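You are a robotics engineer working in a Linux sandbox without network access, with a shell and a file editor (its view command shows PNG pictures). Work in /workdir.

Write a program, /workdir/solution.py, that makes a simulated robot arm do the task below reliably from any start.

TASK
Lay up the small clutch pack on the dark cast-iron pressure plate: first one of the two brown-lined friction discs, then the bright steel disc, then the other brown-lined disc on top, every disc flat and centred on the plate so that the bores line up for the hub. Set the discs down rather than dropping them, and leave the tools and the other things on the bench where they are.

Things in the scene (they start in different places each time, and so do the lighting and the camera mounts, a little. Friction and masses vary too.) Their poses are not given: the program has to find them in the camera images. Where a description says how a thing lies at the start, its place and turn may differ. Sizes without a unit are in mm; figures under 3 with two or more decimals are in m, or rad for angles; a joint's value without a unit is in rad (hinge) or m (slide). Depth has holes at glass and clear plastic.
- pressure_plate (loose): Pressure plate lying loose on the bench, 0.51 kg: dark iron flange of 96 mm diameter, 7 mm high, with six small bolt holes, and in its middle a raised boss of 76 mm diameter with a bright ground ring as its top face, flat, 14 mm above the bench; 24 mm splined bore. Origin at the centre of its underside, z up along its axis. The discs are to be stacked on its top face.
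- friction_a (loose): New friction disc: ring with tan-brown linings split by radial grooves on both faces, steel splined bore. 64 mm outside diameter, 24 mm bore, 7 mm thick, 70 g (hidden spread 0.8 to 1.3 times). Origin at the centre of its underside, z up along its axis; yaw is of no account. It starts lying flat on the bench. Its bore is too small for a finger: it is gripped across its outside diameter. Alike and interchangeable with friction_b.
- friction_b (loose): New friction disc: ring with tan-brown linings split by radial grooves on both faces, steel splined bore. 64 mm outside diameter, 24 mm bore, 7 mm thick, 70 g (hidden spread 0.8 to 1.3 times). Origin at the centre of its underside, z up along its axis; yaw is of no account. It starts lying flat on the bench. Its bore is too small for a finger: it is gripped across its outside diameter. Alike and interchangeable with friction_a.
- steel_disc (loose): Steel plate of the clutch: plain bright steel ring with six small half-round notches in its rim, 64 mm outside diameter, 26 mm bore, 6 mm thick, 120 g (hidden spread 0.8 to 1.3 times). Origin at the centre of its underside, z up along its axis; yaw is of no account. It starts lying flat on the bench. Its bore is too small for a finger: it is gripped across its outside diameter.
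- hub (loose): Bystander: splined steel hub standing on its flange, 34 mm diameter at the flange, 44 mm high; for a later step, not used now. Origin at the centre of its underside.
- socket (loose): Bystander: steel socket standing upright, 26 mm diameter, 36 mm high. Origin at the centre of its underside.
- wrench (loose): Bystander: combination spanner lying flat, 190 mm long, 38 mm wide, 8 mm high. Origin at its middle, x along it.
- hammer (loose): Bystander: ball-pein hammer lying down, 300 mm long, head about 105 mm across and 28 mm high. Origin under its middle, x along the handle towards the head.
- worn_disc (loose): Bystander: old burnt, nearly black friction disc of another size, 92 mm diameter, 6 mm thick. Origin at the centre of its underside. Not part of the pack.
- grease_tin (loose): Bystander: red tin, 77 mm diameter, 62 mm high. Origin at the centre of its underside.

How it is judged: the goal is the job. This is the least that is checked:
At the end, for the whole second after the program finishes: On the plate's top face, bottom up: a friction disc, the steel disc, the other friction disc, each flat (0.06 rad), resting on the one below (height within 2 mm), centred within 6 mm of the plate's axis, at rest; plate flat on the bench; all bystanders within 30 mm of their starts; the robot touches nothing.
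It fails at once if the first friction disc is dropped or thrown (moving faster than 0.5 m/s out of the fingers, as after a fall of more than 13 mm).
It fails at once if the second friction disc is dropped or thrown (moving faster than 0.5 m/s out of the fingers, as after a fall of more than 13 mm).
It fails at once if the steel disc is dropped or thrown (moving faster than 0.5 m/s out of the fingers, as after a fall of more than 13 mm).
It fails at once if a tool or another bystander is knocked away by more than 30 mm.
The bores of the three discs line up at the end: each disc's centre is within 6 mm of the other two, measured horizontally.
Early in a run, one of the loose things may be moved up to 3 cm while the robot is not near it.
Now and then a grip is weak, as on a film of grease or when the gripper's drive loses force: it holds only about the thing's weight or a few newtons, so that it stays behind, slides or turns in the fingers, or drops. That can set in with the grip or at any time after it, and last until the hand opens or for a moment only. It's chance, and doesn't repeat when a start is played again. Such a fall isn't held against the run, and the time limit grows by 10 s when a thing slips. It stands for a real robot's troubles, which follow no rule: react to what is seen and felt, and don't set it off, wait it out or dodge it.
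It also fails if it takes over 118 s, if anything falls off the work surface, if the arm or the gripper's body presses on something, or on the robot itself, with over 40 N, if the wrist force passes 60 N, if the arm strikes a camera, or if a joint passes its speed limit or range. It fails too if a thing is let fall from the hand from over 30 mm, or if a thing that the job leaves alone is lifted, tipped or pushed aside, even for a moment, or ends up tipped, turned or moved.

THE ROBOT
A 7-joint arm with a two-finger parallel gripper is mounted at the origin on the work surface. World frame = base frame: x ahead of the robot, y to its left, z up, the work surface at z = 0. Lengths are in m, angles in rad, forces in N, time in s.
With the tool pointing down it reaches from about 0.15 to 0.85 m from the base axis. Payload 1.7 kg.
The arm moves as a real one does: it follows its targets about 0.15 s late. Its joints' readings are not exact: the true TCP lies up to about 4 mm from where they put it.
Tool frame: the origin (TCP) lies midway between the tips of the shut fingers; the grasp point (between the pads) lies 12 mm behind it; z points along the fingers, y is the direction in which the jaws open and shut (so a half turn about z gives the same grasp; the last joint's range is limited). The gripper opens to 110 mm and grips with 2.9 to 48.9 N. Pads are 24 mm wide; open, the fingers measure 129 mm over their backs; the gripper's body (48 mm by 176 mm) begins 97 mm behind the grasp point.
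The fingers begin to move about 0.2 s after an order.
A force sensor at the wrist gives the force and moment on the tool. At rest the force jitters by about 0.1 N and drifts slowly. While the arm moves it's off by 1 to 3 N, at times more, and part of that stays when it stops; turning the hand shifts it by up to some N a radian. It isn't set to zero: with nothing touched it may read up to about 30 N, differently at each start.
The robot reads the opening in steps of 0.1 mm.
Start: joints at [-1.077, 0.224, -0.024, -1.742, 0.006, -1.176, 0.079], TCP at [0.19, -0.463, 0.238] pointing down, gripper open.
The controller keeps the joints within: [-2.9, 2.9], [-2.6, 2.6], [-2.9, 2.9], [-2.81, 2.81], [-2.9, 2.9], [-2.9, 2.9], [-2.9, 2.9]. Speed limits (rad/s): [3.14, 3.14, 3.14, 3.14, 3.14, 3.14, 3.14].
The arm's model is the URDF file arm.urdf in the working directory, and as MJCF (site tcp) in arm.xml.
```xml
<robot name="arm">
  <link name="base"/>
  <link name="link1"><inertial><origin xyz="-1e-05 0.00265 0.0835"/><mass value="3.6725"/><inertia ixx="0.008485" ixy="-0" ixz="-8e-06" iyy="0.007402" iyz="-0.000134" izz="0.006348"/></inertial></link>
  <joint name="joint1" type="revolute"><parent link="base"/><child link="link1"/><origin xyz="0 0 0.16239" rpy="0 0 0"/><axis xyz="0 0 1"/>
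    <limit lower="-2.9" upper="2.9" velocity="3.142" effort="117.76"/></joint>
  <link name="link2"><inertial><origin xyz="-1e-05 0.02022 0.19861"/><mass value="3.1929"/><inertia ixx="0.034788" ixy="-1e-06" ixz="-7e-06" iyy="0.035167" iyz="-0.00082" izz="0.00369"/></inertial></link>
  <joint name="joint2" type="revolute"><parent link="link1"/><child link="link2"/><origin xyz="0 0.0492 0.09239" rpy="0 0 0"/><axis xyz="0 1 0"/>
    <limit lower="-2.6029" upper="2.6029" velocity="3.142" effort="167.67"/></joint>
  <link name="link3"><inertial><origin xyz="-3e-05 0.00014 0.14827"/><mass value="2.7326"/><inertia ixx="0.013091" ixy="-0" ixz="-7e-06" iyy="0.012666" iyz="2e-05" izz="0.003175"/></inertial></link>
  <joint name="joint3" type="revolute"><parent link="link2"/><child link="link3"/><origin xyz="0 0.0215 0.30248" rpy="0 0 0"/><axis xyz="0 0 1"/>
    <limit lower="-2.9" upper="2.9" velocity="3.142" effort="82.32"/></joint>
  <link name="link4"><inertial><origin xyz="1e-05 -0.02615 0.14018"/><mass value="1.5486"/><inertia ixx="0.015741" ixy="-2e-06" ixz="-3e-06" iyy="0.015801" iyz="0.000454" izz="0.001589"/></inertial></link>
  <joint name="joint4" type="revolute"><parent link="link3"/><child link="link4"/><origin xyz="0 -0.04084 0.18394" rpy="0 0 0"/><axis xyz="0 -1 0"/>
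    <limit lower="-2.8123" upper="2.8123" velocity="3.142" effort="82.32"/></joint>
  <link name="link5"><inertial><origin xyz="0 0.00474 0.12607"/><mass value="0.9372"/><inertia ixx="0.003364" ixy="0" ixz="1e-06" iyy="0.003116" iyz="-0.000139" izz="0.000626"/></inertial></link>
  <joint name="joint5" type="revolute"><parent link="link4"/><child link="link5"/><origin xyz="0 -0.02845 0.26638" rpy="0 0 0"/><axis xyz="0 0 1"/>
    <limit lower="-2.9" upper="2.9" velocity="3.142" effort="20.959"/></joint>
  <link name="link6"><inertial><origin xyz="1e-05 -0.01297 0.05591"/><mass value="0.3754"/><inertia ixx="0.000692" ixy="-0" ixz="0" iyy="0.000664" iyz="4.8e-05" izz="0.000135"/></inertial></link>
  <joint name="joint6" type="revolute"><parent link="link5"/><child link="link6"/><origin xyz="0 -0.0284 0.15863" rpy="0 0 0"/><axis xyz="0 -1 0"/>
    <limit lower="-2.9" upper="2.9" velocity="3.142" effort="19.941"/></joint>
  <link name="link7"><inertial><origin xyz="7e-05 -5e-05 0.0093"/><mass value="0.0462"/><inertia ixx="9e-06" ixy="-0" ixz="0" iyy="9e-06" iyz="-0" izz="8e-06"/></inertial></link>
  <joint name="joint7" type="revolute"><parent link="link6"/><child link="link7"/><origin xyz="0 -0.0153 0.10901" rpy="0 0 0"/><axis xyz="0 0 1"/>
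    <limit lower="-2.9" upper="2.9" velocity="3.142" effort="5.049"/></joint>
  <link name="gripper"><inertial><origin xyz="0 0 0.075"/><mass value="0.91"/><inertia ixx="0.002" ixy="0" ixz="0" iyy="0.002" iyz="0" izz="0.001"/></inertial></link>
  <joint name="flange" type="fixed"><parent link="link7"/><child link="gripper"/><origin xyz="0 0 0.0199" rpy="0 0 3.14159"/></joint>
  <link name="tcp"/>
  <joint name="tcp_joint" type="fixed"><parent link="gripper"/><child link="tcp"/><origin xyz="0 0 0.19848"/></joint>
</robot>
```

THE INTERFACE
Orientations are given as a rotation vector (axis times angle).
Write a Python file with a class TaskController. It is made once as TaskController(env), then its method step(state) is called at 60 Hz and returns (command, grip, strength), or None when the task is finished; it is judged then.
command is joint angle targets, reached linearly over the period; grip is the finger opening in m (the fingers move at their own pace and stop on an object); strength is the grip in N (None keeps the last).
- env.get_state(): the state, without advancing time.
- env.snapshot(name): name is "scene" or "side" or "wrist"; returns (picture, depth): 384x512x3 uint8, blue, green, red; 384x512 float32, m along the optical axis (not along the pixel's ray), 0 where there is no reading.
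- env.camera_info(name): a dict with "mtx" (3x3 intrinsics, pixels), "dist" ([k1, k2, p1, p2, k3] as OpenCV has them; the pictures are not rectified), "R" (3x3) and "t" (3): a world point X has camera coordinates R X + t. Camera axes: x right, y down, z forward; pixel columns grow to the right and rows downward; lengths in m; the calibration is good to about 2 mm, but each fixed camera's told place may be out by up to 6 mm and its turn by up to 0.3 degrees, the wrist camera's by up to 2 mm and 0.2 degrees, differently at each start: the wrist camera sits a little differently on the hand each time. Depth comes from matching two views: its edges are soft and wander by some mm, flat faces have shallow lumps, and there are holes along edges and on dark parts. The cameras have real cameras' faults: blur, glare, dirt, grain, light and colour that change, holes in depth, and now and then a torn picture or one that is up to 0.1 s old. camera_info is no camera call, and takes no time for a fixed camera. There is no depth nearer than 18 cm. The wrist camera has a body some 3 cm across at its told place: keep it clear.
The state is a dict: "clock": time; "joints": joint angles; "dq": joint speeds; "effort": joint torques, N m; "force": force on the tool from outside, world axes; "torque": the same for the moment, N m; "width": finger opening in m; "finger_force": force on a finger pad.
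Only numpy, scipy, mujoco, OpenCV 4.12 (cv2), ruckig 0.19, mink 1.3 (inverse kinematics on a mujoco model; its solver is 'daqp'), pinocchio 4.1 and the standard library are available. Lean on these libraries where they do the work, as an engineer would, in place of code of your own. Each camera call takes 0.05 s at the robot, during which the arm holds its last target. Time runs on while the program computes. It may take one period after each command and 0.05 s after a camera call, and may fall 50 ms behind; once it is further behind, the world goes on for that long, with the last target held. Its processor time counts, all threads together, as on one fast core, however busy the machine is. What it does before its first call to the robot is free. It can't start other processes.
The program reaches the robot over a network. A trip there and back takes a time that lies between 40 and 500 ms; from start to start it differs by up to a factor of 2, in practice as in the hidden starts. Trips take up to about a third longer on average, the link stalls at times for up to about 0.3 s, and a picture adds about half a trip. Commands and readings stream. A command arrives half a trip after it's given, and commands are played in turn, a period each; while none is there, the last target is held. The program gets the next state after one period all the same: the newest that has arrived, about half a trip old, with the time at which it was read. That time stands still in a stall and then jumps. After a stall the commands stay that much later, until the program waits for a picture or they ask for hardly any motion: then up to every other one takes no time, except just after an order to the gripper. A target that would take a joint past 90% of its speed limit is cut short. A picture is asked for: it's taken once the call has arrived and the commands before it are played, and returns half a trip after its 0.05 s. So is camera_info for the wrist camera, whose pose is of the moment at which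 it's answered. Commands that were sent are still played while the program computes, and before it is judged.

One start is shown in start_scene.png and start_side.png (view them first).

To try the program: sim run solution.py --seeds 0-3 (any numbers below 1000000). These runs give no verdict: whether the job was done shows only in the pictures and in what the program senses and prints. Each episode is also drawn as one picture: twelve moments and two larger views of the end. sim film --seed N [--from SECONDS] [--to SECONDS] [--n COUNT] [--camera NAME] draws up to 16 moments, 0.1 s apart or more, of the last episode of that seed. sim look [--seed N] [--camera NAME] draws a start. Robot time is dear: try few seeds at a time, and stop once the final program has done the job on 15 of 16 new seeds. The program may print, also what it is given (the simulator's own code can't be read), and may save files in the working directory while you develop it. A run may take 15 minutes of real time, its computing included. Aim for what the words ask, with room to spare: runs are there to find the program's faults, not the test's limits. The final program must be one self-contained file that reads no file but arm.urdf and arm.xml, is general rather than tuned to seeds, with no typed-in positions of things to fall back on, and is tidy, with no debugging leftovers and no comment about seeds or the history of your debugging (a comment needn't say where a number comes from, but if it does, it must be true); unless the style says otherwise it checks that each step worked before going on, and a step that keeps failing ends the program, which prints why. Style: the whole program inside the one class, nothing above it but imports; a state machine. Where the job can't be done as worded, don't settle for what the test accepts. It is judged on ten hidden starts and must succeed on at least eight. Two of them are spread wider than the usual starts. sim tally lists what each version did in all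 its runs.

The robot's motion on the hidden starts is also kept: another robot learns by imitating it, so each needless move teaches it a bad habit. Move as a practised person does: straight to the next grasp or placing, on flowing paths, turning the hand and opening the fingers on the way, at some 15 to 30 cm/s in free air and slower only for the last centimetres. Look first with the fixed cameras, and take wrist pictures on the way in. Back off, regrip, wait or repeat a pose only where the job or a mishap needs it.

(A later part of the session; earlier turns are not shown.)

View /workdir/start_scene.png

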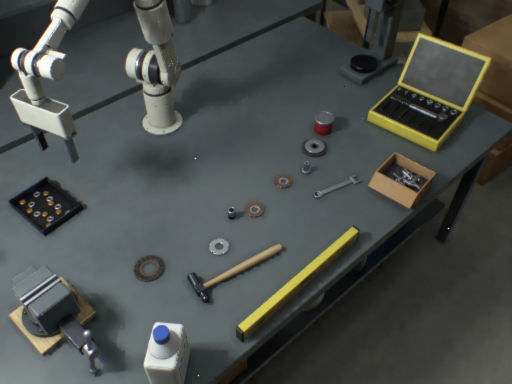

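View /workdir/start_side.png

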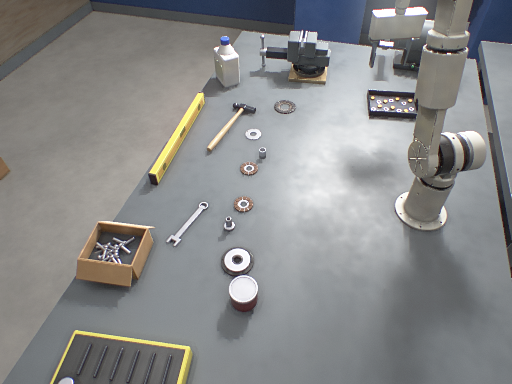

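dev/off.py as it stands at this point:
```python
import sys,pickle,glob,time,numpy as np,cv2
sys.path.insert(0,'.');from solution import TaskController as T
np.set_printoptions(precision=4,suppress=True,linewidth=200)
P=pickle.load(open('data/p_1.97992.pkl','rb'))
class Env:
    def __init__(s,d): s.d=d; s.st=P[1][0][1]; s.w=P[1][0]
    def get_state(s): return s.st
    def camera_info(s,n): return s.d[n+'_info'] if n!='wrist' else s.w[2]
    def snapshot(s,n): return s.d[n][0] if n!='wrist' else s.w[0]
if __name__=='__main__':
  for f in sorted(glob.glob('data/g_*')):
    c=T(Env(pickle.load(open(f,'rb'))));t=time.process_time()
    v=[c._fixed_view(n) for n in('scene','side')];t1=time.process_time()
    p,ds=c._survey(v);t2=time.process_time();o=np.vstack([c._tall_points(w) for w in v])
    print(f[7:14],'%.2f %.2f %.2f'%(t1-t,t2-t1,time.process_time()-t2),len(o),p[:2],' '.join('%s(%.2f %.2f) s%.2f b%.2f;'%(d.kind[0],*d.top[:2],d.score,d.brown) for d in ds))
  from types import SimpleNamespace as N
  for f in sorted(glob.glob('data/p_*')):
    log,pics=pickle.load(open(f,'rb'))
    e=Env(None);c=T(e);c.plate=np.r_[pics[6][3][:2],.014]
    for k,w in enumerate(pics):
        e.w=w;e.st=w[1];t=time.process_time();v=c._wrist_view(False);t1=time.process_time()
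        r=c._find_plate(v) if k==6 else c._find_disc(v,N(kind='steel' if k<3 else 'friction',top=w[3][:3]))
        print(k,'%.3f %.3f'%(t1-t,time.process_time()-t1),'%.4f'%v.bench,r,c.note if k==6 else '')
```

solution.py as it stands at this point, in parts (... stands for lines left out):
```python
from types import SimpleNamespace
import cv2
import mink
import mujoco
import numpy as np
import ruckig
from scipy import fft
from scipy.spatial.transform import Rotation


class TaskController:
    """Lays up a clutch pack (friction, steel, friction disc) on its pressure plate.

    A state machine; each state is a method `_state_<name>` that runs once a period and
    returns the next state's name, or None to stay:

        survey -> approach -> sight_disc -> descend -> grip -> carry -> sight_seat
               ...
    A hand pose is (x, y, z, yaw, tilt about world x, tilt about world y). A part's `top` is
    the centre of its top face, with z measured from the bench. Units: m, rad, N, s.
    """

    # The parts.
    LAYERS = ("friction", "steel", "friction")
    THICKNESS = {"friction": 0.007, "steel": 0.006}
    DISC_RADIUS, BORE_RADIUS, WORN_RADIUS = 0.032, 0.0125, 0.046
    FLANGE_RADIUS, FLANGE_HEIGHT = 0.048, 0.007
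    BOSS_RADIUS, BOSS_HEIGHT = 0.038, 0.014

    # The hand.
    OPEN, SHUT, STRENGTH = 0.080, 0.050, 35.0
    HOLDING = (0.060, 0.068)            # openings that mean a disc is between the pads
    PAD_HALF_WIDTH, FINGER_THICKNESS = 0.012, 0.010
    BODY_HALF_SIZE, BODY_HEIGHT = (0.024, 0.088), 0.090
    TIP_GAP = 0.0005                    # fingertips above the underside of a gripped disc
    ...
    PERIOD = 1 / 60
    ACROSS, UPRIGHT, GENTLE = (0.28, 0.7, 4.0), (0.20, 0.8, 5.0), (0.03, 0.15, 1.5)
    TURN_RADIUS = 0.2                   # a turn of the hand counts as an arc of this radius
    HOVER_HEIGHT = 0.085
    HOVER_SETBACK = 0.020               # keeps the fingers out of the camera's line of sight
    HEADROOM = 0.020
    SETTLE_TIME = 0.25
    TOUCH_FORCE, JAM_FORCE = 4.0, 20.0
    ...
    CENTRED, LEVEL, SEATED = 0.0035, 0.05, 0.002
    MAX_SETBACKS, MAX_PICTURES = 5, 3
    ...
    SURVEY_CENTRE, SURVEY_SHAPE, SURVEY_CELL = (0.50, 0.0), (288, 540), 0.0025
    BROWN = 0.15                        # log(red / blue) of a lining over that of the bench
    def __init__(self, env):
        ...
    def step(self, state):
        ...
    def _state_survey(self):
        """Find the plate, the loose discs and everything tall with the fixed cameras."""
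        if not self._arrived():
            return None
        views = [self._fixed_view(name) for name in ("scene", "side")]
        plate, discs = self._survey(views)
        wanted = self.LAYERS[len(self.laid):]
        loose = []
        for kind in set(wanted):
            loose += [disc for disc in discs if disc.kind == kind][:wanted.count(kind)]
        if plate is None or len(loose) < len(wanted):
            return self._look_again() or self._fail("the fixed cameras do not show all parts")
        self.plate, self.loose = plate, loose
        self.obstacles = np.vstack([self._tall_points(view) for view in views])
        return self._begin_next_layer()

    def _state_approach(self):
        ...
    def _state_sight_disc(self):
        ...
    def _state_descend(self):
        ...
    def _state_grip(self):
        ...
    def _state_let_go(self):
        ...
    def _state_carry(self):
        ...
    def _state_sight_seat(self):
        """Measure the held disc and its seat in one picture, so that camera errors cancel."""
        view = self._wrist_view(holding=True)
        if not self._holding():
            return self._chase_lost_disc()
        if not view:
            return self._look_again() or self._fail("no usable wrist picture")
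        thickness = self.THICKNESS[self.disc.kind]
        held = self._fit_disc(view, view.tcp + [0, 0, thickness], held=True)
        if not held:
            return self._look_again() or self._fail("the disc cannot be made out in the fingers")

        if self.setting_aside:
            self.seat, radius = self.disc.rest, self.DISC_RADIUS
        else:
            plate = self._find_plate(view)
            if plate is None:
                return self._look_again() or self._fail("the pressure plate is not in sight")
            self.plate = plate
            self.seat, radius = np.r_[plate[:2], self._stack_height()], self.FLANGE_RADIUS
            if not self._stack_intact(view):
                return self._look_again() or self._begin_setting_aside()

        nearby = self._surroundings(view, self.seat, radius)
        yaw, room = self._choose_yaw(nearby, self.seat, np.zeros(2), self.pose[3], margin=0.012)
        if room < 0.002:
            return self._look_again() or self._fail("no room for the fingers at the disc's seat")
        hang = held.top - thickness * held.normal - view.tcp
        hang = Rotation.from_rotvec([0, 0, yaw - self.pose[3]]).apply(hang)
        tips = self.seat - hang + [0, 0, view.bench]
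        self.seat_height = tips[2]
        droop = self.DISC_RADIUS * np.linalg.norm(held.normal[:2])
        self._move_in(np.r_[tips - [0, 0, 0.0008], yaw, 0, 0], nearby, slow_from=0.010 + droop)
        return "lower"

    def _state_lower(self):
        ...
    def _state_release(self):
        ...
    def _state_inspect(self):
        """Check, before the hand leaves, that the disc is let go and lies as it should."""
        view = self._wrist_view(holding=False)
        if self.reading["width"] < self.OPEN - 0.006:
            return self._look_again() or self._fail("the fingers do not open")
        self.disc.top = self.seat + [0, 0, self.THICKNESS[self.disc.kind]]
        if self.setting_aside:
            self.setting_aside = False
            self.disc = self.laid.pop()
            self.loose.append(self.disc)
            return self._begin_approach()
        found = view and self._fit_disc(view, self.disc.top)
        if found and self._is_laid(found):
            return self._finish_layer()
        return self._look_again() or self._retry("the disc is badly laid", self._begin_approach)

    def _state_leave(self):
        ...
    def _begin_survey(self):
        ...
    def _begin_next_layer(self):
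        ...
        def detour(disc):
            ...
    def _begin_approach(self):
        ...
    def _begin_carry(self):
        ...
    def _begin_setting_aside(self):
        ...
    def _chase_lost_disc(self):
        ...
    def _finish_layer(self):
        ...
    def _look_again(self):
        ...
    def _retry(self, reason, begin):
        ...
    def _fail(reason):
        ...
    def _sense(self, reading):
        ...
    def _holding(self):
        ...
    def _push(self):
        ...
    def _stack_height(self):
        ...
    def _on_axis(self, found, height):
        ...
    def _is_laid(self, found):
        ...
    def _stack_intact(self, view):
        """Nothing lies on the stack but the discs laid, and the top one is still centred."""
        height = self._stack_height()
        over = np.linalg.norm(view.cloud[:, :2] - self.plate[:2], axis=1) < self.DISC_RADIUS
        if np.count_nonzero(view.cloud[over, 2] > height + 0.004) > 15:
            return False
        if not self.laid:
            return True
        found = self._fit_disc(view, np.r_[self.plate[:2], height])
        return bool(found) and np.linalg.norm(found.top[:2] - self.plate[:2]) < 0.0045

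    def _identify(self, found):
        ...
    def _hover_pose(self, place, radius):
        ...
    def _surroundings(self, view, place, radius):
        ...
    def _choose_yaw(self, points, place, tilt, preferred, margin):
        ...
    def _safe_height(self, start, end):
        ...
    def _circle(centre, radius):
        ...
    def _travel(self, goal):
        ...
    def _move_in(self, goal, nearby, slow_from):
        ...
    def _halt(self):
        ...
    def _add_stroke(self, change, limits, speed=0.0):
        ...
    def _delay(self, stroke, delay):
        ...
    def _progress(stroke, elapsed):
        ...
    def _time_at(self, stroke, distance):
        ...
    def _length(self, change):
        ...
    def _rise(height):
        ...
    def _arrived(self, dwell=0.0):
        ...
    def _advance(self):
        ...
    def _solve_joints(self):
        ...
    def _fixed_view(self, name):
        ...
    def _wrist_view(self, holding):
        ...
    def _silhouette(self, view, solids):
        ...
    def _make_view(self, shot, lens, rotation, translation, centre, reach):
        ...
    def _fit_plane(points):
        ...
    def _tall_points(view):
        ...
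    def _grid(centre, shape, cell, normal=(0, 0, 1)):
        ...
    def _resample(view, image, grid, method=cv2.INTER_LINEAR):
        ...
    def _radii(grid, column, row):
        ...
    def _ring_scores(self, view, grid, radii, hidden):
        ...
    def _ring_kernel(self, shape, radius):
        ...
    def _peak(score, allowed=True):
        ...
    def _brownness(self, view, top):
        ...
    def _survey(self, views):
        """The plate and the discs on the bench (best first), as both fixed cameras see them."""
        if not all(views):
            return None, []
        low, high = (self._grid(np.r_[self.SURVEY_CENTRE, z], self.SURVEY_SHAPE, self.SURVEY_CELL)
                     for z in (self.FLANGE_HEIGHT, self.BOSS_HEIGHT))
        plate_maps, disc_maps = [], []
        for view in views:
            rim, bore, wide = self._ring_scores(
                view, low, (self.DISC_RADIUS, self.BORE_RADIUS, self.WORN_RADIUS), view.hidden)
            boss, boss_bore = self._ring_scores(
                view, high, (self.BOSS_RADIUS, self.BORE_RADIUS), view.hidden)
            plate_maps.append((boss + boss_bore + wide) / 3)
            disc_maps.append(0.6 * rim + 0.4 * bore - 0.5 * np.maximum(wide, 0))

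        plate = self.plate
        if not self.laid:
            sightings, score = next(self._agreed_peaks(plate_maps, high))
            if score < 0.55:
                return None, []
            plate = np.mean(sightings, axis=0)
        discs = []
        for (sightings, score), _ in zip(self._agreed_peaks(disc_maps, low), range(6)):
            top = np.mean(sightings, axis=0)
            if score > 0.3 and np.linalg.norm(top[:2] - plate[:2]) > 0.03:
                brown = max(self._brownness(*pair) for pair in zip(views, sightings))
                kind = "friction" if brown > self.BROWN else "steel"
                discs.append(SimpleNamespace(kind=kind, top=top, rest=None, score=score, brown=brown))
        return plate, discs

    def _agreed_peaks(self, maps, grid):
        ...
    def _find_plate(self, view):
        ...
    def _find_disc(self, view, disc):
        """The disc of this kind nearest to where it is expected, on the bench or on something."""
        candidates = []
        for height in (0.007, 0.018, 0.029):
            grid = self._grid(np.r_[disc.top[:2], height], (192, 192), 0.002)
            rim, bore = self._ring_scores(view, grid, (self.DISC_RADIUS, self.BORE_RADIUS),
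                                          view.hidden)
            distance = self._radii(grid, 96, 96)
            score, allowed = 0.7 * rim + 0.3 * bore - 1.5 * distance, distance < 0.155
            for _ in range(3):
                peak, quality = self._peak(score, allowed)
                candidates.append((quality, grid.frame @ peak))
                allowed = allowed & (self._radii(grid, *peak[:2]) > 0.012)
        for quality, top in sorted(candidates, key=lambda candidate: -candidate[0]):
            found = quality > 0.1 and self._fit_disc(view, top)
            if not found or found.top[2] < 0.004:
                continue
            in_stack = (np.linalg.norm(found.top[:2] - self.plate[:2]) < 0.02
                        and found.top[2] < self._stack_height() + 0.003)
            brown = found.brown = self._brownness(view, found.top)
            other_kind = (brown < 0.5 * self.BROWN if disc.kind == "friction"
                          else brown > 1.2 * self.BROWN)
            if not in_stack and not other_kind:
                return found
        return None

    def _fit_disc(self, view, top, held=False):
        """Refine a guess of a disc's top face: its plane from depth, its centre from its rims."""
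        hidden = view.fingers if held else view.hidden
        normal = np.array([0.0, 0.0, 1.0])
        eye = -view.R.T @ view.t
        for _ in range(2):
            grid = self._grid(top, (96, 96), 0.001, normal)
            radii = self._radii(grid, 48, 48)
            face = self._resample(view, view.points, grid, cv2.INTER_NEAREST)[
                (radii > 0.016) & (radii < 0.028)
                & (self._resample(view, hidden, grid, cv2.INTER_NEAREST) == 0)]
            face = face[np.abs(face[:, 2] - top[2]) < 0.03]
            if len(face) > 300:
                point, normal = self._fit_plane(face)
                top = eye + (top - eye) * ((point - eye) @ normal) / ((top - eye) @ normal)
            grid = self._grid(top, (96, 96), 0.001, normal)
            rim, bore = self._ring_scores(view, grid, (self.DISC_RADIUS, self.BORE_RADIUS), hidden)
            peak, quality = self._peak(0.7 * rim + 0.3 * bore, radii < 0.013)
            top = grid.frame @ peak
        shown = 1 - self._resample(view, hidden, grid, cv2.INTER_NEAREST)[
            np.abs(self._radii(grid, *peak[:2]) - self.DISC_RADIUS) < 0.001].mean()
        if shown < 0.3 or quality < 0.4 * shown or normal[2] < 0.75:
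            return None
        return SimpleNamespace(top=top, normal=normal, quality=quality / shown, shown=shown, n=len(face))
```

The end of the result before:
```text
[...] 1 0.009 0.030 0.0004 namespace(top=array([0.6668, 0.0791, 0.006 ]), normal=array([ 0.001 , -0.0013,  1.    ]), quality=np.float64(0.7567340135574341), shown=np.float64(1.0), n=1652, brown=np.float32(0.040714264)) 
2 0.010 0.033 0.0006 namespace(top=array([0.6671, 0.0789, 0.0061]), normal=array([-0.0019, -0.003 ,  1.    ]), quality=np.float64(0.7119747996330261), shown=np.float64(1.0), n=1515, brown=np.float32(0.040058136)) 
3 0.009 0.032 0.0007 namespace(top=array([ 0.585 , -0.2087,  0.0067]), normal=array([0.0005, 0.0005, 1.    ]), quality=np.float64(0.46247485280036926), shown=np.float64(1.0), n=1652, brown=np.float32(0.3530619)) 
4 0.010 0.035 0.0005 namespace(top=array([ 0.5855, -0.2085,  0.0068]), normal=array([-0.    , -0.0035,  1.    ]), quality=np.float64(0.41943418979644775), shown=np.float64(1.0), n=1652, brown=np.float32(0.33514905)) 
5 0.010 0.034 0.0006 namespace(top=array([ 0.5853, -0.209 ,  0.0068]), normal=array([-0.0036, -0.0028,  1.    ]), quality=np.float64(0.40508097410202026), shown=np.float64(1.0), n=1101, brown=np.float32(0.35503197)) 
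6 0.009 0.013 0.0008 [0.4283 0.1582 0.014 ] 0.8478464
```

```bash
cd /workdir; cat > dev/prof.py <<'E'
import sys;sys.path.insert(0,'dev')
from off import *
from types import SimpleNamespace as N
tiles=[]
R=np.arange(9,36)*0.001
print('   ',' '.join('%4d'%round(r*1e3) for r in R))
for f in sorted(glob.glob('data/p_*')):
    log,pics=pickle.load(open(f,'rb'))
    e=Env(None);c=T(e);c.plate=np.r_[pics[6][3][:2],.014];row=[]
    for k in (0,2,3,5,6):
        w=pics[k];e.w=w;e.st=w[1];v=c._wrist_view(False)
        top=c._find_plate(v) if k==6 else c._find_disc(v,N(kind='steel' if k<3 else 'friction',top=w[3][:3])).top
        g=c._grid(top,(96,96),0.001)
        print(k,' ',' '.join('%4.2f'%s[48,48] for s in c._ring_scores(v,g,R,v.hidden)))
        im=c._resample(v,w[0][0],c._grid(top,(360,360),0.0003),cv2.INTER_CUBIC);im=cv2.convertScaleAbs(im,alpha=110/im.mean())
        for r in (12.5,32,48):
            for a in np.arange(0,6.28,.3): cv2.circle(im,(int(180+r/.3*np.cos(a)),int(180+r/.3*np.sin(a))),1,(0,255,0),-1)
        row.append(im)
    tiles.append(np.hstack(row))
cv2.imwrite('pics/v.png',np.vstack(tiles))
E
python3 dev/prof.py
```

View /workdir/pics/v.png

```text
       9   10   11   12   13   14   15   16   17   18   19   20   21   22   23   24   25   26   27   28   29   30   31   32   33   34   35
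0   0.71 0.56 0.69 0.90 0.96 0.92 0.75 0.44 0.16 0.03 -0.00 -0.01 -0.02 -0.02 -0.01 0.00 0.01 0.06 0.14 0.26 0.45 0.65 0.73 0.71 0.63 0.52 0.56
2   0.62 0.51 0.54 0.80 0.92 0.81 0.50 0.19 0.04 0.00 -0.01 -0.01 -0.01 -0.00 0.00 0.01 0.01 0.03 0.07 0.13 0.25 0.45 0.60 0.63 0.52 0.37 0.32
3   0.69 0.87 0.87 0.76 0.54 0.34 0.42 0.66 0.80 0.77 0.58 0.33 0.11 -0.06 -0.16 -0.21 -0.22 -0.22 -0.20 -0.14 0.02 0.27 0.49 0.57 0.56 0.55 0.57
5   0.47 0.69 0.71 0.57 0.31 0.16 0.27 0.53 0.72 0.69 0.46 0.16 -0.03 -0.10 -0.11 -0.09 -0.08 -0.06 -0.04 -0.02 0.05 0.23 0.39 0.45 0.42 0.35 0.32
6   0.24 0.47 0.57 0.56 0.56 0.65 0.79 0.85 0.78 0.61 0.35 0.13 0.03 0.00 0.00 0.00 0.00 -0.00 -0.00 -0.00 -0.00 -0.00 -0.00 0.00 0.02 0.10 0.32
0   0.48 0.35 0.58 0.85 0.93 0.88 0.69 0.41 0.18 0.06 0.02 0.01 0.02 0.03 0.03 0.01 0.01 0.02 0.06 0.15 0.34 0.53 0.65 0.66 0.60 0.48 0.42
2   0.43 0.38 0.66 0.90 0.93 0.80 0.47 0.15 0.01 0.00 0.01 0.02 0.02 0.03 0.02 0.01 -0.02 -0.03 -0.01 0.04 0.15 0.34 0.52 0.57 0.48 0.33 0.27
3   0.71 0.86 0.87 0.74 0.43 0.20 0.34 0.64 0.80 0.76 0.56 0.29 0.05 -0.10 -0.18 -0.22 -0.23 -0.22 -0.21 -0.16 0.00 0.27 0.47 0.52 0.49 0.45 0.48
5   0.26 0.25 0.32 0.44 0.55 0.58 0.52 0.39 0.23 0.10 0.06 0.06 0.07 0.05 0.01 0.01 0.07 0.12 0.16 0.16 0.14 0.16 0.23 0.31 0.35 0.34 0.28
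6   0.34 0.52 0.59 0.57 0.51 0.55 0.69 0.80 0.76 0.54 0.26 0.07 0.00 -0.01 -0.01 -0.02 -0.02 -0.02 -0.03 -0.03 -0.03 -0.02 -0.02 -0.02 -0.01 0.04 0.23
0   0.60 0.54 0.72 0.91 0.96 0.90 0.70 0.40 0.14 0.02 -0.01 -0.02 -0.02 -0.02 -0.02 -0.01 0.00 0.03 0.10 0.21 0.39 0.61 0.72 0.72 0.66 0.55 0.50
2   0.45 0.36 0.54 0.80 0.87 0.71 0.34 0.04 -0.05 -0.07 -0.07 -0.06 -0.05 -0.05 -0.05 -0.04 -0.04 -0.02 0.02 0.06 0.16 0.39 0.60 0.65 0.55 0.38 0.32
3   0.68 0.84 0.84 0.72 0.46 0.23 0.30 0.57 0.75 0.74 0.56 0.27 -0.01 -0.17 -0.22 -0.22 -0.23 -0.23 -0.23 -0.18 -0.06 0.15 0.34 0.40 0.36 0.33 0.36
5   0.62 0.77 0.76 0.60 0.34 0.22 0.35 0.59 0.75 0.72 0.52 0.26 0.03 -0.07 -0.10 -0.11 -0.13 -0.14 -0.15 -0.13 -0.07 0.09 0.30 0.38 0.34 0.28 0.30
6   0.36 0.44 0.47 0.46 0.46 0.56 0.74 0.85 0.81 0.60 0.30 0.10 0.03 0.00 -0.00 -0.00 -0.01 -0.01 -0.01 -0.01 -0.01 -0.01 -0.01 -0.00 0.01 0.05 0.21
```

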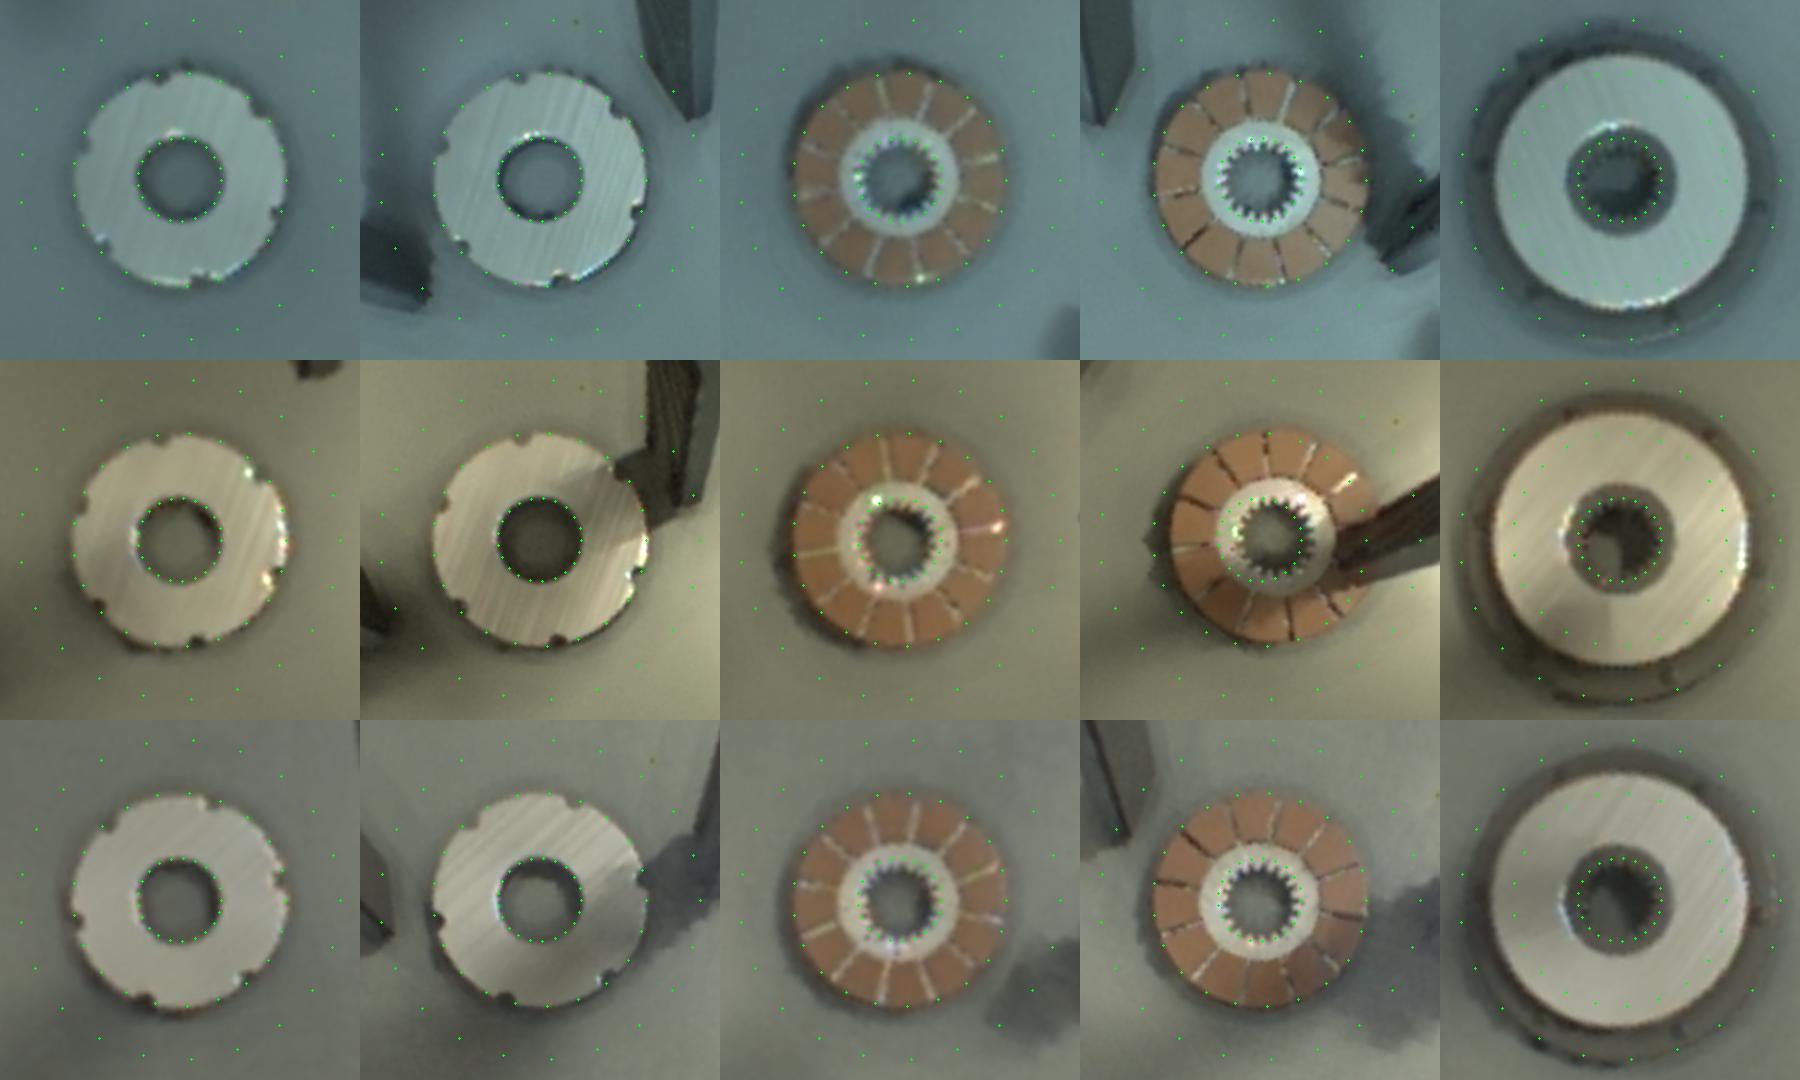

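```bash
cd /workdir; python3 - <<'E'
s=open('solution.py').read()
def rep(a,b,n=1):
    global s
    assert s.count(a)==n,(a,s.count(a)); s=s.replace(a,b)
rep('''    DISC_RADIUS, BORE_RADIUS, WORN_RADIUS = 0.032, 0.0125, 0.046
''','''    INNER_RADIUS = {"friction": 0.0175, "steel": 0.013}     # inner edge of the working face
    DISC_RADIUS, BORE_RADIUS, WORN_RADIUS = 0.032, 0.0125, 0.046
''')
rep("BOSS_RADIUS, BOSS_HEIGHT = 0.038, 0.014","BOSS_RADIUS, BOSS_INNER_RADIUS, BOSS_HEIGHT = 0.038, 0.016, 0.014")
rep("view, high, (self.BOSS_RADIUS, self.BORE_RADIUS), view.hidden)","view, high, (self.BOSS_RADIUS, self.BOSS_INNER_RADIUS), view.hidden)")
rep("disc_maps.append(0.6 * rim + 0.4 * bore - 0.5 * np.maximum(wide, 0))",
    "disc_maps.append(np.minimum((rim + bore) / 2, 1.3 * rim) - 0.5 * np.maximum(wide, 0))")
rep('''            if score > 0.3 and np.linalg.norm(top[:2] - plate[:2]) > 0.03:
''','''            above = ((np.linalg.norm(self.obstacles[:, :2] - top[:2], axis=1) < 0.02)
                     & (self.obstacles[:, 2] > 0.025))
            if score > 0.3 and above.sum() < 5 and np.linalg.norm(top[:2] - plate[:2]) > 0.03:
''')
rep('''        if not all(views):
            return None, []
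''','')
rep('''        plate, discs = self._survey(views)
''','''        if not all(views):
            return self._look_again() or self._fail("the fixed cameras do not show the bench")
        self.obstacles = np.vstack([self._tall_points(view) for view in views])
        plate, discs = self._survey(views)
''')
rep('''        self.plate, self.loose = plate, loose
        self.obstacles = np.vstack([self._tall_points(view) for view in views])
''','''        self.plate, self.loose = plate, loose
''')
rep('''        candidates = []
''','''        candidates, rims = [], (self.DISC_RADIUS, self.INNER_RADIUS[disc.kind])
''')
rep('''            rim, bore = self._ring_scores(view, grid, (self.DISC_RADIUS, self.BORE_RADIUS),
                                          view.hidden)
''','''            rings = np.mean(self._ring_scores(view, grid, rims, view.hidden), axis=0)
''')
rep("0.7 * rim + 0.3 * bore - 1.5 * distance","rings - 1.5 * distance")
rep('''            rim, bore = self._ring_scores(view, grid, (self.DISC_RADIUS, self.BORE_RADIUS), hidden)
            peak, quality = self._peak(0.7 * rim + 0.3 * bore, radii < 0.013)
''','''            rings = self._ring_scores(view, grid, (self.DISC_RADIUS, self.INNER_RADIUS[kind]), hidden)
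            peak, quality = self._peak(np.mean(rings, axis=0), radii < 0.013)
''')
rep("def _fit_disc(self, view, top, held=False)","def _fit_disc(self, view, kind, top, held=False)")
rep("self._fit_disc(view, top)","self._fit_disc(view, disc.kind, top)")
rep("self._fit_disc(view, view.tcp +","self._fit_disc(view, self.disc.kind, view.tcp +")
rep("self._fit_disc(view, self.disc.top)","self._fit_disc(view, self.disc.kind, self.disc.top)")
rep("self._fit_disc(view, np.r_[self.plate","self._fit_disc(view, self.laid[-1].kind, np.r_[self.plate")
rep("quality < 0.4 * shown","quality < 0.35 * shown")
open('solution.py','w').write(s)
s=open('dev/off.py').read()
rep("p,ds=c._survey(v);t2=time.process_time();o=np.vstack([c._tall_points(w) for w in v])","o=c.obstacles=np.vstack([c._tall_points(w) for w in v]);p,ds=c._survey(v);t2=time.process_time()")
open('dev/off.py','w').write(s)
E
OMP_NUM_THREADS=1 python3 dev/off.py | cut -c1-200
cat > dev/mk.py <<'E'
# builds dev/run.py = solution + logging subclass
import sys
s=open('/workdir/solution.py').read().replace('class TaskController:','class Base:')
s+='''

import pickle, time as _t
INJECT=%r
class Tap:
    def __init__(s,env): s.e=env; s.shots=[]; s.infos={}
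    def get_state(s): return s.e.get_state()
    def camera_info(s,n): s.infos[n]=s.e.camera_info(n); return s.infos[n]
    def snapshot(s,n):
        r=s.e.snapshot(n); s.shots.append((n,r,s.e.get_state(),s.owner.state)); return r
class TaskController(Base):
    def __init__(s,env):
        np.set_printoptions(precision=4,suppress=True,linewidth=200)
        s.tap=Tap(env); s.tap.owner=s; s.log=[]; s.inj=list(INJECT); s.until=-1
        Base.__init__(s,s.tap)
    def _fit_disc(s,view,kind,top,held=False):
        r=Base._fit_disc(s,view,kind,top,held)
        if r: print('   fit',s.state,kind,'held' if held else '',r.top-(view.tcp if held else 0),'tilt %%.3f bench %%.4f'%%(np.linalg.norm(r.normal[:2]),view.bench),'q%%.2f'%%getattr(r,'quality',0),'' if held else 'off %%.1f'%%(1e3*np.linalg.norm(r.top[:2]-s.plate[:2])))
        else: print('   fit none',s.state,top)
        return r
    def _find_plate(s,view):
        r=Base._find_plate(s,view); print('   plate',r,'q%%.2f'%%getattr(s,'note',0)); return r
    def _choose_yaw(s,p,pl,t,pref,margin):
        r=Base._choose_yaw(s,p,pl,t,pref,margin)
        if abs(r[0]-pref)>.01 or r[1]<margin: print('   yaw',s.state,'turn %%.2f room %%.4f'%%(r[0]-pref,r[1]))
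        return r
    def step(s,st):
        a=s.state; r=Base.step(s,st)
        if s.state!=a and s.state in('carry','release','approach','survey','let_go','leave'):
            print('%%.2f %%s>%%s w%%.1f ff%%.0f push %%.1f z %%.1f seat %%.1f'%%(s.reading['clock'],a,s.state,s.reading['width']*1e3,s.reading['finger_force'],s._push(),s.tcp[2]*1e3,s.seat_height*1e3))
        if r and s.inj and s.inj[0][0]==len(s.laid) and s.inj[0][1]==s.state and s.time-s.entered>(s.inj[0][2] if s.inj[0][2]>=0 else s.arrival-s.entered+s.inj[0][2]):
            print('INJECT',s.inj.pop(0),s.pose); s.until=s.time+0.2
        if r and s.time<s.until: r=(r[0],0.0675,r[2])
        s.log.append((st,s.state,s.pose.copy(),s.opening,s.tcp.copy()))
        if r is None:
            tag='%%.5f'%%s.tap.infos['scene']['t'][2]; print('tag',tag)
            pickle.dump((s.log,s.tap.shots,s.tap.infos),open('/workdir/data/r_%%s.pkl'%%tag,'wb'))
        return r
'''%(eval(sys.argv[1]) if len(sys.argv)>1 else [],)
open('/workdir/dev/run.py','w').write(s)
E
python3 dev/mk.py; sim run dev/run.py --seeds 0-1
```

```text
1.93143 0.04 0.22 0.00 8345 [ 0.5733 -0.1127] s(0.54 -0.25) s0.72 b0.06; f(0.56 0.27) s0.63 b0.45; f(0.55 0.12) s0.61 b0.46;
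1.93627 0.02 0.25 0.00 7584 [0.5496 0.2285] s(0.49 -0.25) s0.77 b0.04; f(0.46 -0.07) s0.65 b0.51; f(0.63 -0.14) s0.58 b0.52; s(0.76 -0.39) s0.35 b0.03;
1.94057 0.02 0.27 0.00 9805 [ 0.6509 -0.0862] f(0.54 0.08) s0.62 b0.44; f(0.45 -0.21) s0.59 b0.43; s(0.59 0.40) s0.56 b0.08;
1.94301 0.02 0.23 0.00 9513 [0.5773 0.1454] s(0.58 -0.34) s0.78 b0.05; f(0.54 0.28) s0.61 b0.47; f(0.45 -0.09) s0.57 b0.48;
1.94325 0.01 0.12 0.00 8307 [ 0.4797 -0.0314] s(0.61 0.19) s0.79 b0.05; f(0.50 -0.34) s0.59 b0.30; f(0.72 0.00) s0.59 b0.38;
1.94358 0.01 0.12 0.00 8368 [0.5288 0.2577] s(0.70 0.04) s0.71 b0.06; f(0.50 0.02) s0.58 b0.49; f(0.49 -0.13) s0.52 b0.48;
1.94444 0.01 0.13 0.00 9358 [ 0.4289 -0.0075] s(0.54 0.24) s0.59 b0.04; f(0.56 -0.02) s0.49 b0.45; f(0.47 -0.33) s0.38 b0.40;
1.95282 0.01 0.13 0.00 10194 [ 0.4527 -0.014 ] s(0.40 -0.30) s0.58 b0.06; f(0.68 0.02) s0.51 b0.52; f(0.53 0.29) s0.51 b0.53;
1.95303 0.01 0.16 0.00 9087 [ 0.439  -0.0576] s(0.66 -0.09) s0.69 b0.04; f(0.50 0.16) s0.60 b0.44; f(0.38 -0.28) s0.57 b0.42; s(0.72 -0.39) s0.34 b-0.00;
1.95356 0.01 0.13 0.00 9415 [ 0.6718 -0.034 ] s(0.55 0.07) s0.79 b0.04; f(0.50 0.39) s0.69 b0.39; f(0.52 -0.41) s0.52 b0.44;
1.95828 0.02 0.13 0.00 9667 [0.4003 0.3262] s(0.65 0.06) s0.63 b0.06; f(0.51 0.06) s0.61 b0.49; f(0.47 -0.29) s0.54 b0.49;
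1.95873 0.01 0.14 0.00 8586 [0.5432 0.0203] s(0.67 -0.13) s0.78 b0.10; f(0.59 0.23) s0.58 b0.31; f(0.51 -0.17) s0.53 b0.34; s(0.72 -0.42) s0.30 b-0.00;
1.96053 0.01 0.18 0.00 8579 [0.4514 0.087 ] s(0.47 0.33) s0.60 b0.08; f(0.61 0.04) s0.59 b0.56; f(0.63 -0.31) s0.52 b0.59;
1.96081 0.01 0.14 0.00 10031 [ 0.5761 -0.2824] f(0.55 0.03) s0.50 b0.44; f(0.61 -0.08) s0.48 b0.38; s(0.45 0.35) s0.47 b0.04;
1.96113 0.01 0.14 0.00 8598 [0.4124 0.259 ] s(0.62 0.08) s0.78 b0.02; f(0.49 -0.08) s0.59 b0.46; f(0.56 -0.24) s0.58 b0.44;
1.96186 0.02 0.14 0.00 7799 [0.6049 0.0268] s(0.50 -0.07) s0.77 b0.06; f(0.46 -0.35) s0.55 b0.40; f(0.45 0.19) s0.52 b0.43; s(0.71 -0.39) s0.36 b-0.00;
1.96241 0.01 0.15 0.00 8370 [ 0.6836 -0.0238] s(0.49 0.28) s0.80 b0.00; f(0.51 -0.03) s0.58 b0.38; f(0.50 -0.26) s0.52 b0.28;
1.97340 0.01 0.15 0.00 8747 [ 0.4462 -0.0942] s(0.70 0.03) s0.76 b0.06; f(0.42 0.40) s0.58 b0.42; f(0.57 -0.29) s0.57 b0.52;
1.97452 0.01 0.14 0.00 7351 [0.5991 0.0246] s(0.53 -0.17) s0.76 b0.03; f(0.44 -0.03) s0.57 b0.43; f(0.45 0.28) s0.52 b0.45;
1.97509 0.02 0.13 0.00 9405 [0.5712 0.3344] s(0.65 0.02) s0.79 b0.05; f(0.55 0.09) s0.59 b0.45; f(0.57 -0.28) s0.51 b0.42;
1.97671 0.02 0.18 0.00 9375 [ 0.5738 -0.0417] s(0.57 0.23) s0.71 b0.03; f(0.63 0.09) s0.54 b0.49; f(0.39 -0.30) s0.53 b0.48;
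1.97985 0.01 0.13 0.00 9465 [0.4277 0.0518] f(0.56 0.05) s0.61 b0.39; f(0.55 0.33) s0.60 b0.41; s(0.52 -0.25) s0.60 b0.02;
1.97992 0.02 0.14 0.00 9055 [0.4213 0.1435] f(0.45 0.34) s0.67 b0.43; s(0.67 0.08) s0.64 b0.05; f(0.59 -0.21) s0.56 b0.47;
1.98343 0.01 0.13 0.00 9624 [ 0.466  -0.0526] s(0.69 0.03) s0.60 b0.03; f(0.47 -0.25) s0.48 b0.42; f(0.44 0.33) s0.47 b0.44;
0 0.011 0.041 0.0005 namespace(top=array([0.5921, 0.4029, 0.006 ]), normal=array([0.0001, 0.0025, 1.    ]), quality=np.float64(0.8378003835678101), shown=np.float64(1.0), n=1652, brown=np.float32(0.06
1 0.012 0.035 0.0005 namespace(top=array([0.5917, 0.403 , 0.0061]), normal=array([0.0003, 0.    , 1.    ]), quality=np.float64(0.7990367412567139), shown=np.float64(1.0), n=1652, brown=np.float32(0.06
2 0.012 0.033 0.0006 namespace(top=array([0.5917, 0.4029, 0.0061]), normal=array([-0.0001, -0.0014,  1.    ]), quality=np.float64(0.7735322713851929), shown=np.float64(1.0), n=1625, brown=np.float32(0
3 0.009 0.034 0.0009 namespace(top=array([ 0.4584, -0.2191,  0.0068]), normal=array([-0.0012, -0.0001,  1.    ]), quality=np.float64(0.6967546343803406), shown=np.float64(1.0), n=1652, brown=np.float3
4 0.011 0.035 0.0007 namespace(top=array([ 0.4585, -0.2187,  0.0067]), normal=array([-0.0049, -0.0008,  1.    ]), quality=np.float64(0.6878699064254761), shown=np.float64(1.0), n=1652, brown=np.float3
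5 0.009 0.036 0.0007 namespace(top=array([ 0.4584, -0.2191,  0.0068]), normal=array([0.0012, 0.0002, 1.    ]), quality=np.float64(0.6023355722427368), shown=np.float64(1.0), n=1415, brown=np.float32(0
6 0.011 0.014 0.0008 [ 0.6511 -0.0867  0.014 ] 0.88857627
0 0.010 0.033 0.0012 namespace(top=array([0.5426, 0.2497, 0.006 ]), normal=array([-0.0025,  0.0042,  1.    ]), quality=np.float64(0.7978795766830444), shown=np.float64(1.0), n=1652, brown=np.float32(0
1 0.008 0.032 0.0011 namespace(top=array([0.5426, 0.2493, 0.0061]), normal=array([-0.0019,  0.0008,  1.    ]), quality=np.float64(0.7956191897392273), shown=np.float64(1.0), n=1652, brown=np.float32(0
2 0.011 0.036 0.0012 namespace(top=array([0.5429, 0.2491, 0.0061]), normal=array([-0.0015,  0.0003,  1.    ]), quality=np.float64(0.7527543306350708), shown=np.float64(1.0), n=1459, brown=np.float32(0
3 0.010 0.034 0.0013 namespace(top=array([ 0.489 , -0.3149,  0.0068]), normal=array([-0.0002, -0.0028,  1.    ]), quality=np.float64(0.677113950252533), shown=np.float64(1.0), n=1652, brown=np.float32
4 0.010 0.034 0.0011 namespace(top=array([ 0.4889, -0.3148,  0.0068]), normal=array([0.0004, 0.0002, 1.    ]), quality=np.float64(0.6291900691233183), shown=np.float64(0.9359605911330049), n=1650, bro
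5 0.010 0.032 0.0013 namespace(top=array([ 0.4894, -0.3155,  0.0069]), normal=array([0.0028, 0.0072, 1.    ]), quality=np.float64(0.5955129894442108), shown=np.float64(0.8063725490196079), n=1378, bro
6 0.008 0.012 0.0015 [ 0.4315 -0.0049  0.014 ] 0.8211392
0 0.009 0.036 0.0005 namespace(top=array([0.6668, 0.0796, 0.0061]), normal=array([-0.0001,  0.0001,  1.    ]), quality=np.float64(0.838386595249176), shown=np.float64(1.0), n=1652, brown=np.float32(0.
1 0.008 0.033 0.0004 namespace(top=array([0.6667, 0.0792, 0.006 ]), normal=array([ 0.001 , -0.0012,  1.    ]), quality=np.float64(0.80620276927948), shown=np.float64(1.0), n=1652, brown=np.float32(0.0
2 0.009 0.034 0.0006 namespace(top=array([0.667 , 0.0789, 0.0061]), normal=array([-0.0019, -0.0031,  1.    ]), quality=np.float64(0.7593555450439453), shown=np.float64(1.0), n=1517, brown=np.float32(0
3 0.011 0.037 0.0007 namespace(top=array([ 0.5854, -0.2091,  0.0067]), normal=array([-0.0011, -0.0001,  1.    ]), quality=np.float64(0.600995659828186), shown=np.float64(1.0), n=1652, brown=np.float32
4 0.009 0.034 0.0005 namespace(top=array([ 0.5857, -0.2089,  0.0068]), normal=array([-0.0001, -0.0038,  1.    ]), quality=np.float64(0.5985797047615051), shown=np.float64(1.0), n=1652, brown=np.float3
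5 0.009 0.035 0.0006 namespace(top=array([ 0.5858, -0.2093,  0.0068]), normal=array([-0.0044, -0.0016,  1.    ]), quality=np.float64(0.5721516609191895), shown=np.float64(1.0), n=1076, brown=np.float3
6 0.009 0.014 0.0008 [0.4283 0.1582 0.014 ] 0.8478464
seed 0: ran (31.89 s, 0.09 s of it while the program computed)
  peaks (forces smoothed over 0.04 s; joint_speed as a share of its limit): {'wrist_N': 9.89, 'joint_speed': 0.38}
  printed:
       yaw survey turn 0.90 room 0.0220
    0.11 survey>approach w110.3 ff0 push -26.6 z 237.9 seat 0.0
       fit sight_disc friction  [ 0.5856 -0.2096  0.0067] tilt 0.006 bench 0.0006 q0.63 off 389.2
    5.53 grip>carry w62.8 ff35 push 1.4 z 1.4 seat 0.0
       fit sight_seat friction held [ 0.001  -0.0002  0.0061] tilt 0.006 bench 0.0006 q0.62 
       plate [0.4288 0.1588 0.014 ] q0.56
    9.87 lower>release w62.7 ff35 push 5.6 z 15.5 seat 15.5
       fit none inspect [0.4288 0.1588 0.021 ]
       fit none inspect [0.4288 0.1588 0.021 ]
       fit none inspect [0.4288 0.1588 0.021 ]
    Trying again: the disc is badly laid.
       yaw inspect turn 0.00 room 0.0000
    11.40 inspect>approach w80.0 ff0 push 0.9 z 15.4 seat 15.5
       fit sight_disc friction  [0.4288 0.1589 0.0208] tilt 0.006 bench 0.0010 q0.48 off 0.2
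    Layer 1 (friction disc) is in place.
    12.82 sight_disc>approach w80.0 ff0 push 0.4 z 84.5 seat 15.5
       fit sight_disc steel  [0.6669 0.0793 0.0062] tilt 0.002 bench 0.0009 q0.84 off 251.0
    16.62 grip>carry w62.6 ff35 push 0.9 z 1.7 seat 15.5
       fit sight_seat steel held [ 0.0001 -0.0002  0.0049] tilt 0.001 bench 0.0006 q0.50 
       plate [0.432  0.1559 0.014 ] q0.48
       fit sight_seat friction  [0.4291 0.1588 0.0207] tilt 0.005 bench 0.0006 q0.49 off 4.1
    20.32 lower>release w62.5 ff35 push 5.7 z 22.8 seat 22.7
       fit inspect steel  [0.4324 0.156  0.027 ] tilt 0.004 bench 0.0006 q0.68 off 0.3
    Layer 2 (steel disc) is in place.
       yaw inspect turn -0.80 room 0.0196
    21.09 inspect>approach w79.9 ff0 push 1.9 z 22.6 seat 22.7
       fit sight_disc friction  [0.4448 0.3453 0.0068] tilt 0.004 bench 0.0004 q0.62 off 189.8
    24.85 grip>carry w62.8 ff35 push 0.9 z 1.2 seat 22.7
       fit sight_seat friction held [ 0.0006 -0.0004  0.0063] tilt 0.003 bench 0.0008 q0.61 
       plate [0.4289 0.1578 0.014 ] q0.49
       fit sight_seat steel  [0.433 0.156 0.027] tilt 0.002 bench 0.0008 q0.48 off 4.5
    28.75 lower>release w62.8 ff35 push 4.3 z 28.2 seat 28.5
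       fit inspect friction  [0.4291 0.1581 0.0338] tilt 0.002 bench 0.0008 q0.35 off 0.4
    Layer 3 (friction disc) is in place.
    29.52 inspect>leave w79.9 ff0 push 1.0 z 28.1 seat 28.5
    The clutch pack is laid up.
    tag 1.97992
seed 1: ran (31.59 s, 0.2 s of it while the program computed)
  peaks (forces smoothed over 0.04 s; joint_speed as a share of its limit): {'wrist_N': 8.1, 'joint_speed': 0.21}
  printed:
    0.12 survey>approach w110.3 ff0 push -6.9 z 237.9 seat 0.0
       fit sight_disc friction  [ 0.5283 -0.408   0.0067] tilt 0.010 bench -0.0006 q0.63 off 401.6
    5.89 grip>carry w63.0 ff36 push 1.0 z 0.2 seat 0.0
       fit sight_seat friction held [0.0006 0.0016 0.0065] tilt 0.005 bench -0.0003 q0.84 
       plate [ 0.6776 -0.0274  0.014 ] q0.49
    10.40 lower>release w62.9 ff35 push 5.0 z 14.2 seat 14.2
       fit inspect friction  [ 0.678  -0.027   0.0209] tilt 0.001 bench -0.0002 q0.59 off 0.5
    Layer 1 (friction disc) is in place.
       yaw inspect turn 0.30 room 0.0205
    11.16 inspect>approach w79.9 ff0 push 0.4 z 13.8 seat 14.2
       fit sight_disc steel  [0.5476 0.0751 0.0061] tilt 0.005 bench -0.0004 q0.84 off 165.6
    14.90 grip>carry w62.9 ff36 push 1.0 z 0.4 seat 14.2
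       fit sight_seat steel held [-0.0003  0.0022  0.0056] tilt 0.001 bench -0.0005 q0.96 
       plate [ 0.6772 -0.0275  0.014 ] q0.42
       fit sight_seat friction  [ 0.6787 -0.0272  0.0209] tilt 0.005 bench -0.0005 q0.51 off 1.6
    18.32 lower>release w62.7 ff35 push 5.4 z 21.3 seat 21.0
       fit inspect steel  [ 0.6775 -0.0276  0.0272] tilt 0.001 bench -0.0002 q0.82 off 0.4
    Layer 2 (steel disc) is in place.
    19.09 inspect>approach w79.9 ff0 push 1.1 z 21.1 seat 21.0
       fit sight_disc friction  [0.4849 0.3762 0.0068] tilt 0.004 bench -0.0003 q0.59 off 447.1
    23.72 grip>carry w62.9 ff35 push 0.7 z 0.4 seat 21.0
       fit sight_seat friction held [0.0004 0.0018 0.0062] tilt 0.002 bench -0.0003 q0.80 
       plate [ 0.6765 -0.0272  0.014 ] q0.42
       fit sight_seat steel  [ 0.6777 -0.0276  0.0272] tilt 0.007 bench -0.0003 q0.46 off 1.3
    28.54 lower>release w62.8 ff35 push 4.3 z 27.4 seat 27.5
       fit inspect friction  [ 0.6767 -0.0275  0.034 ] tilt 0.002 bench -0.0003 q0.51 off 0.4
    Layer 3 (friction disc) is in place.
    29.32 inspect>leave w79.9 ff0 push 0.4 z 27.1 seat 27.5
    The clutch pack is laid up.
    tag 1.95356
seed 0 drawn, picture: /workdir/pics/film_31_0.png
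seed 1 drawn, picture: /workdir/pics/film_31_1.png
2 run
```

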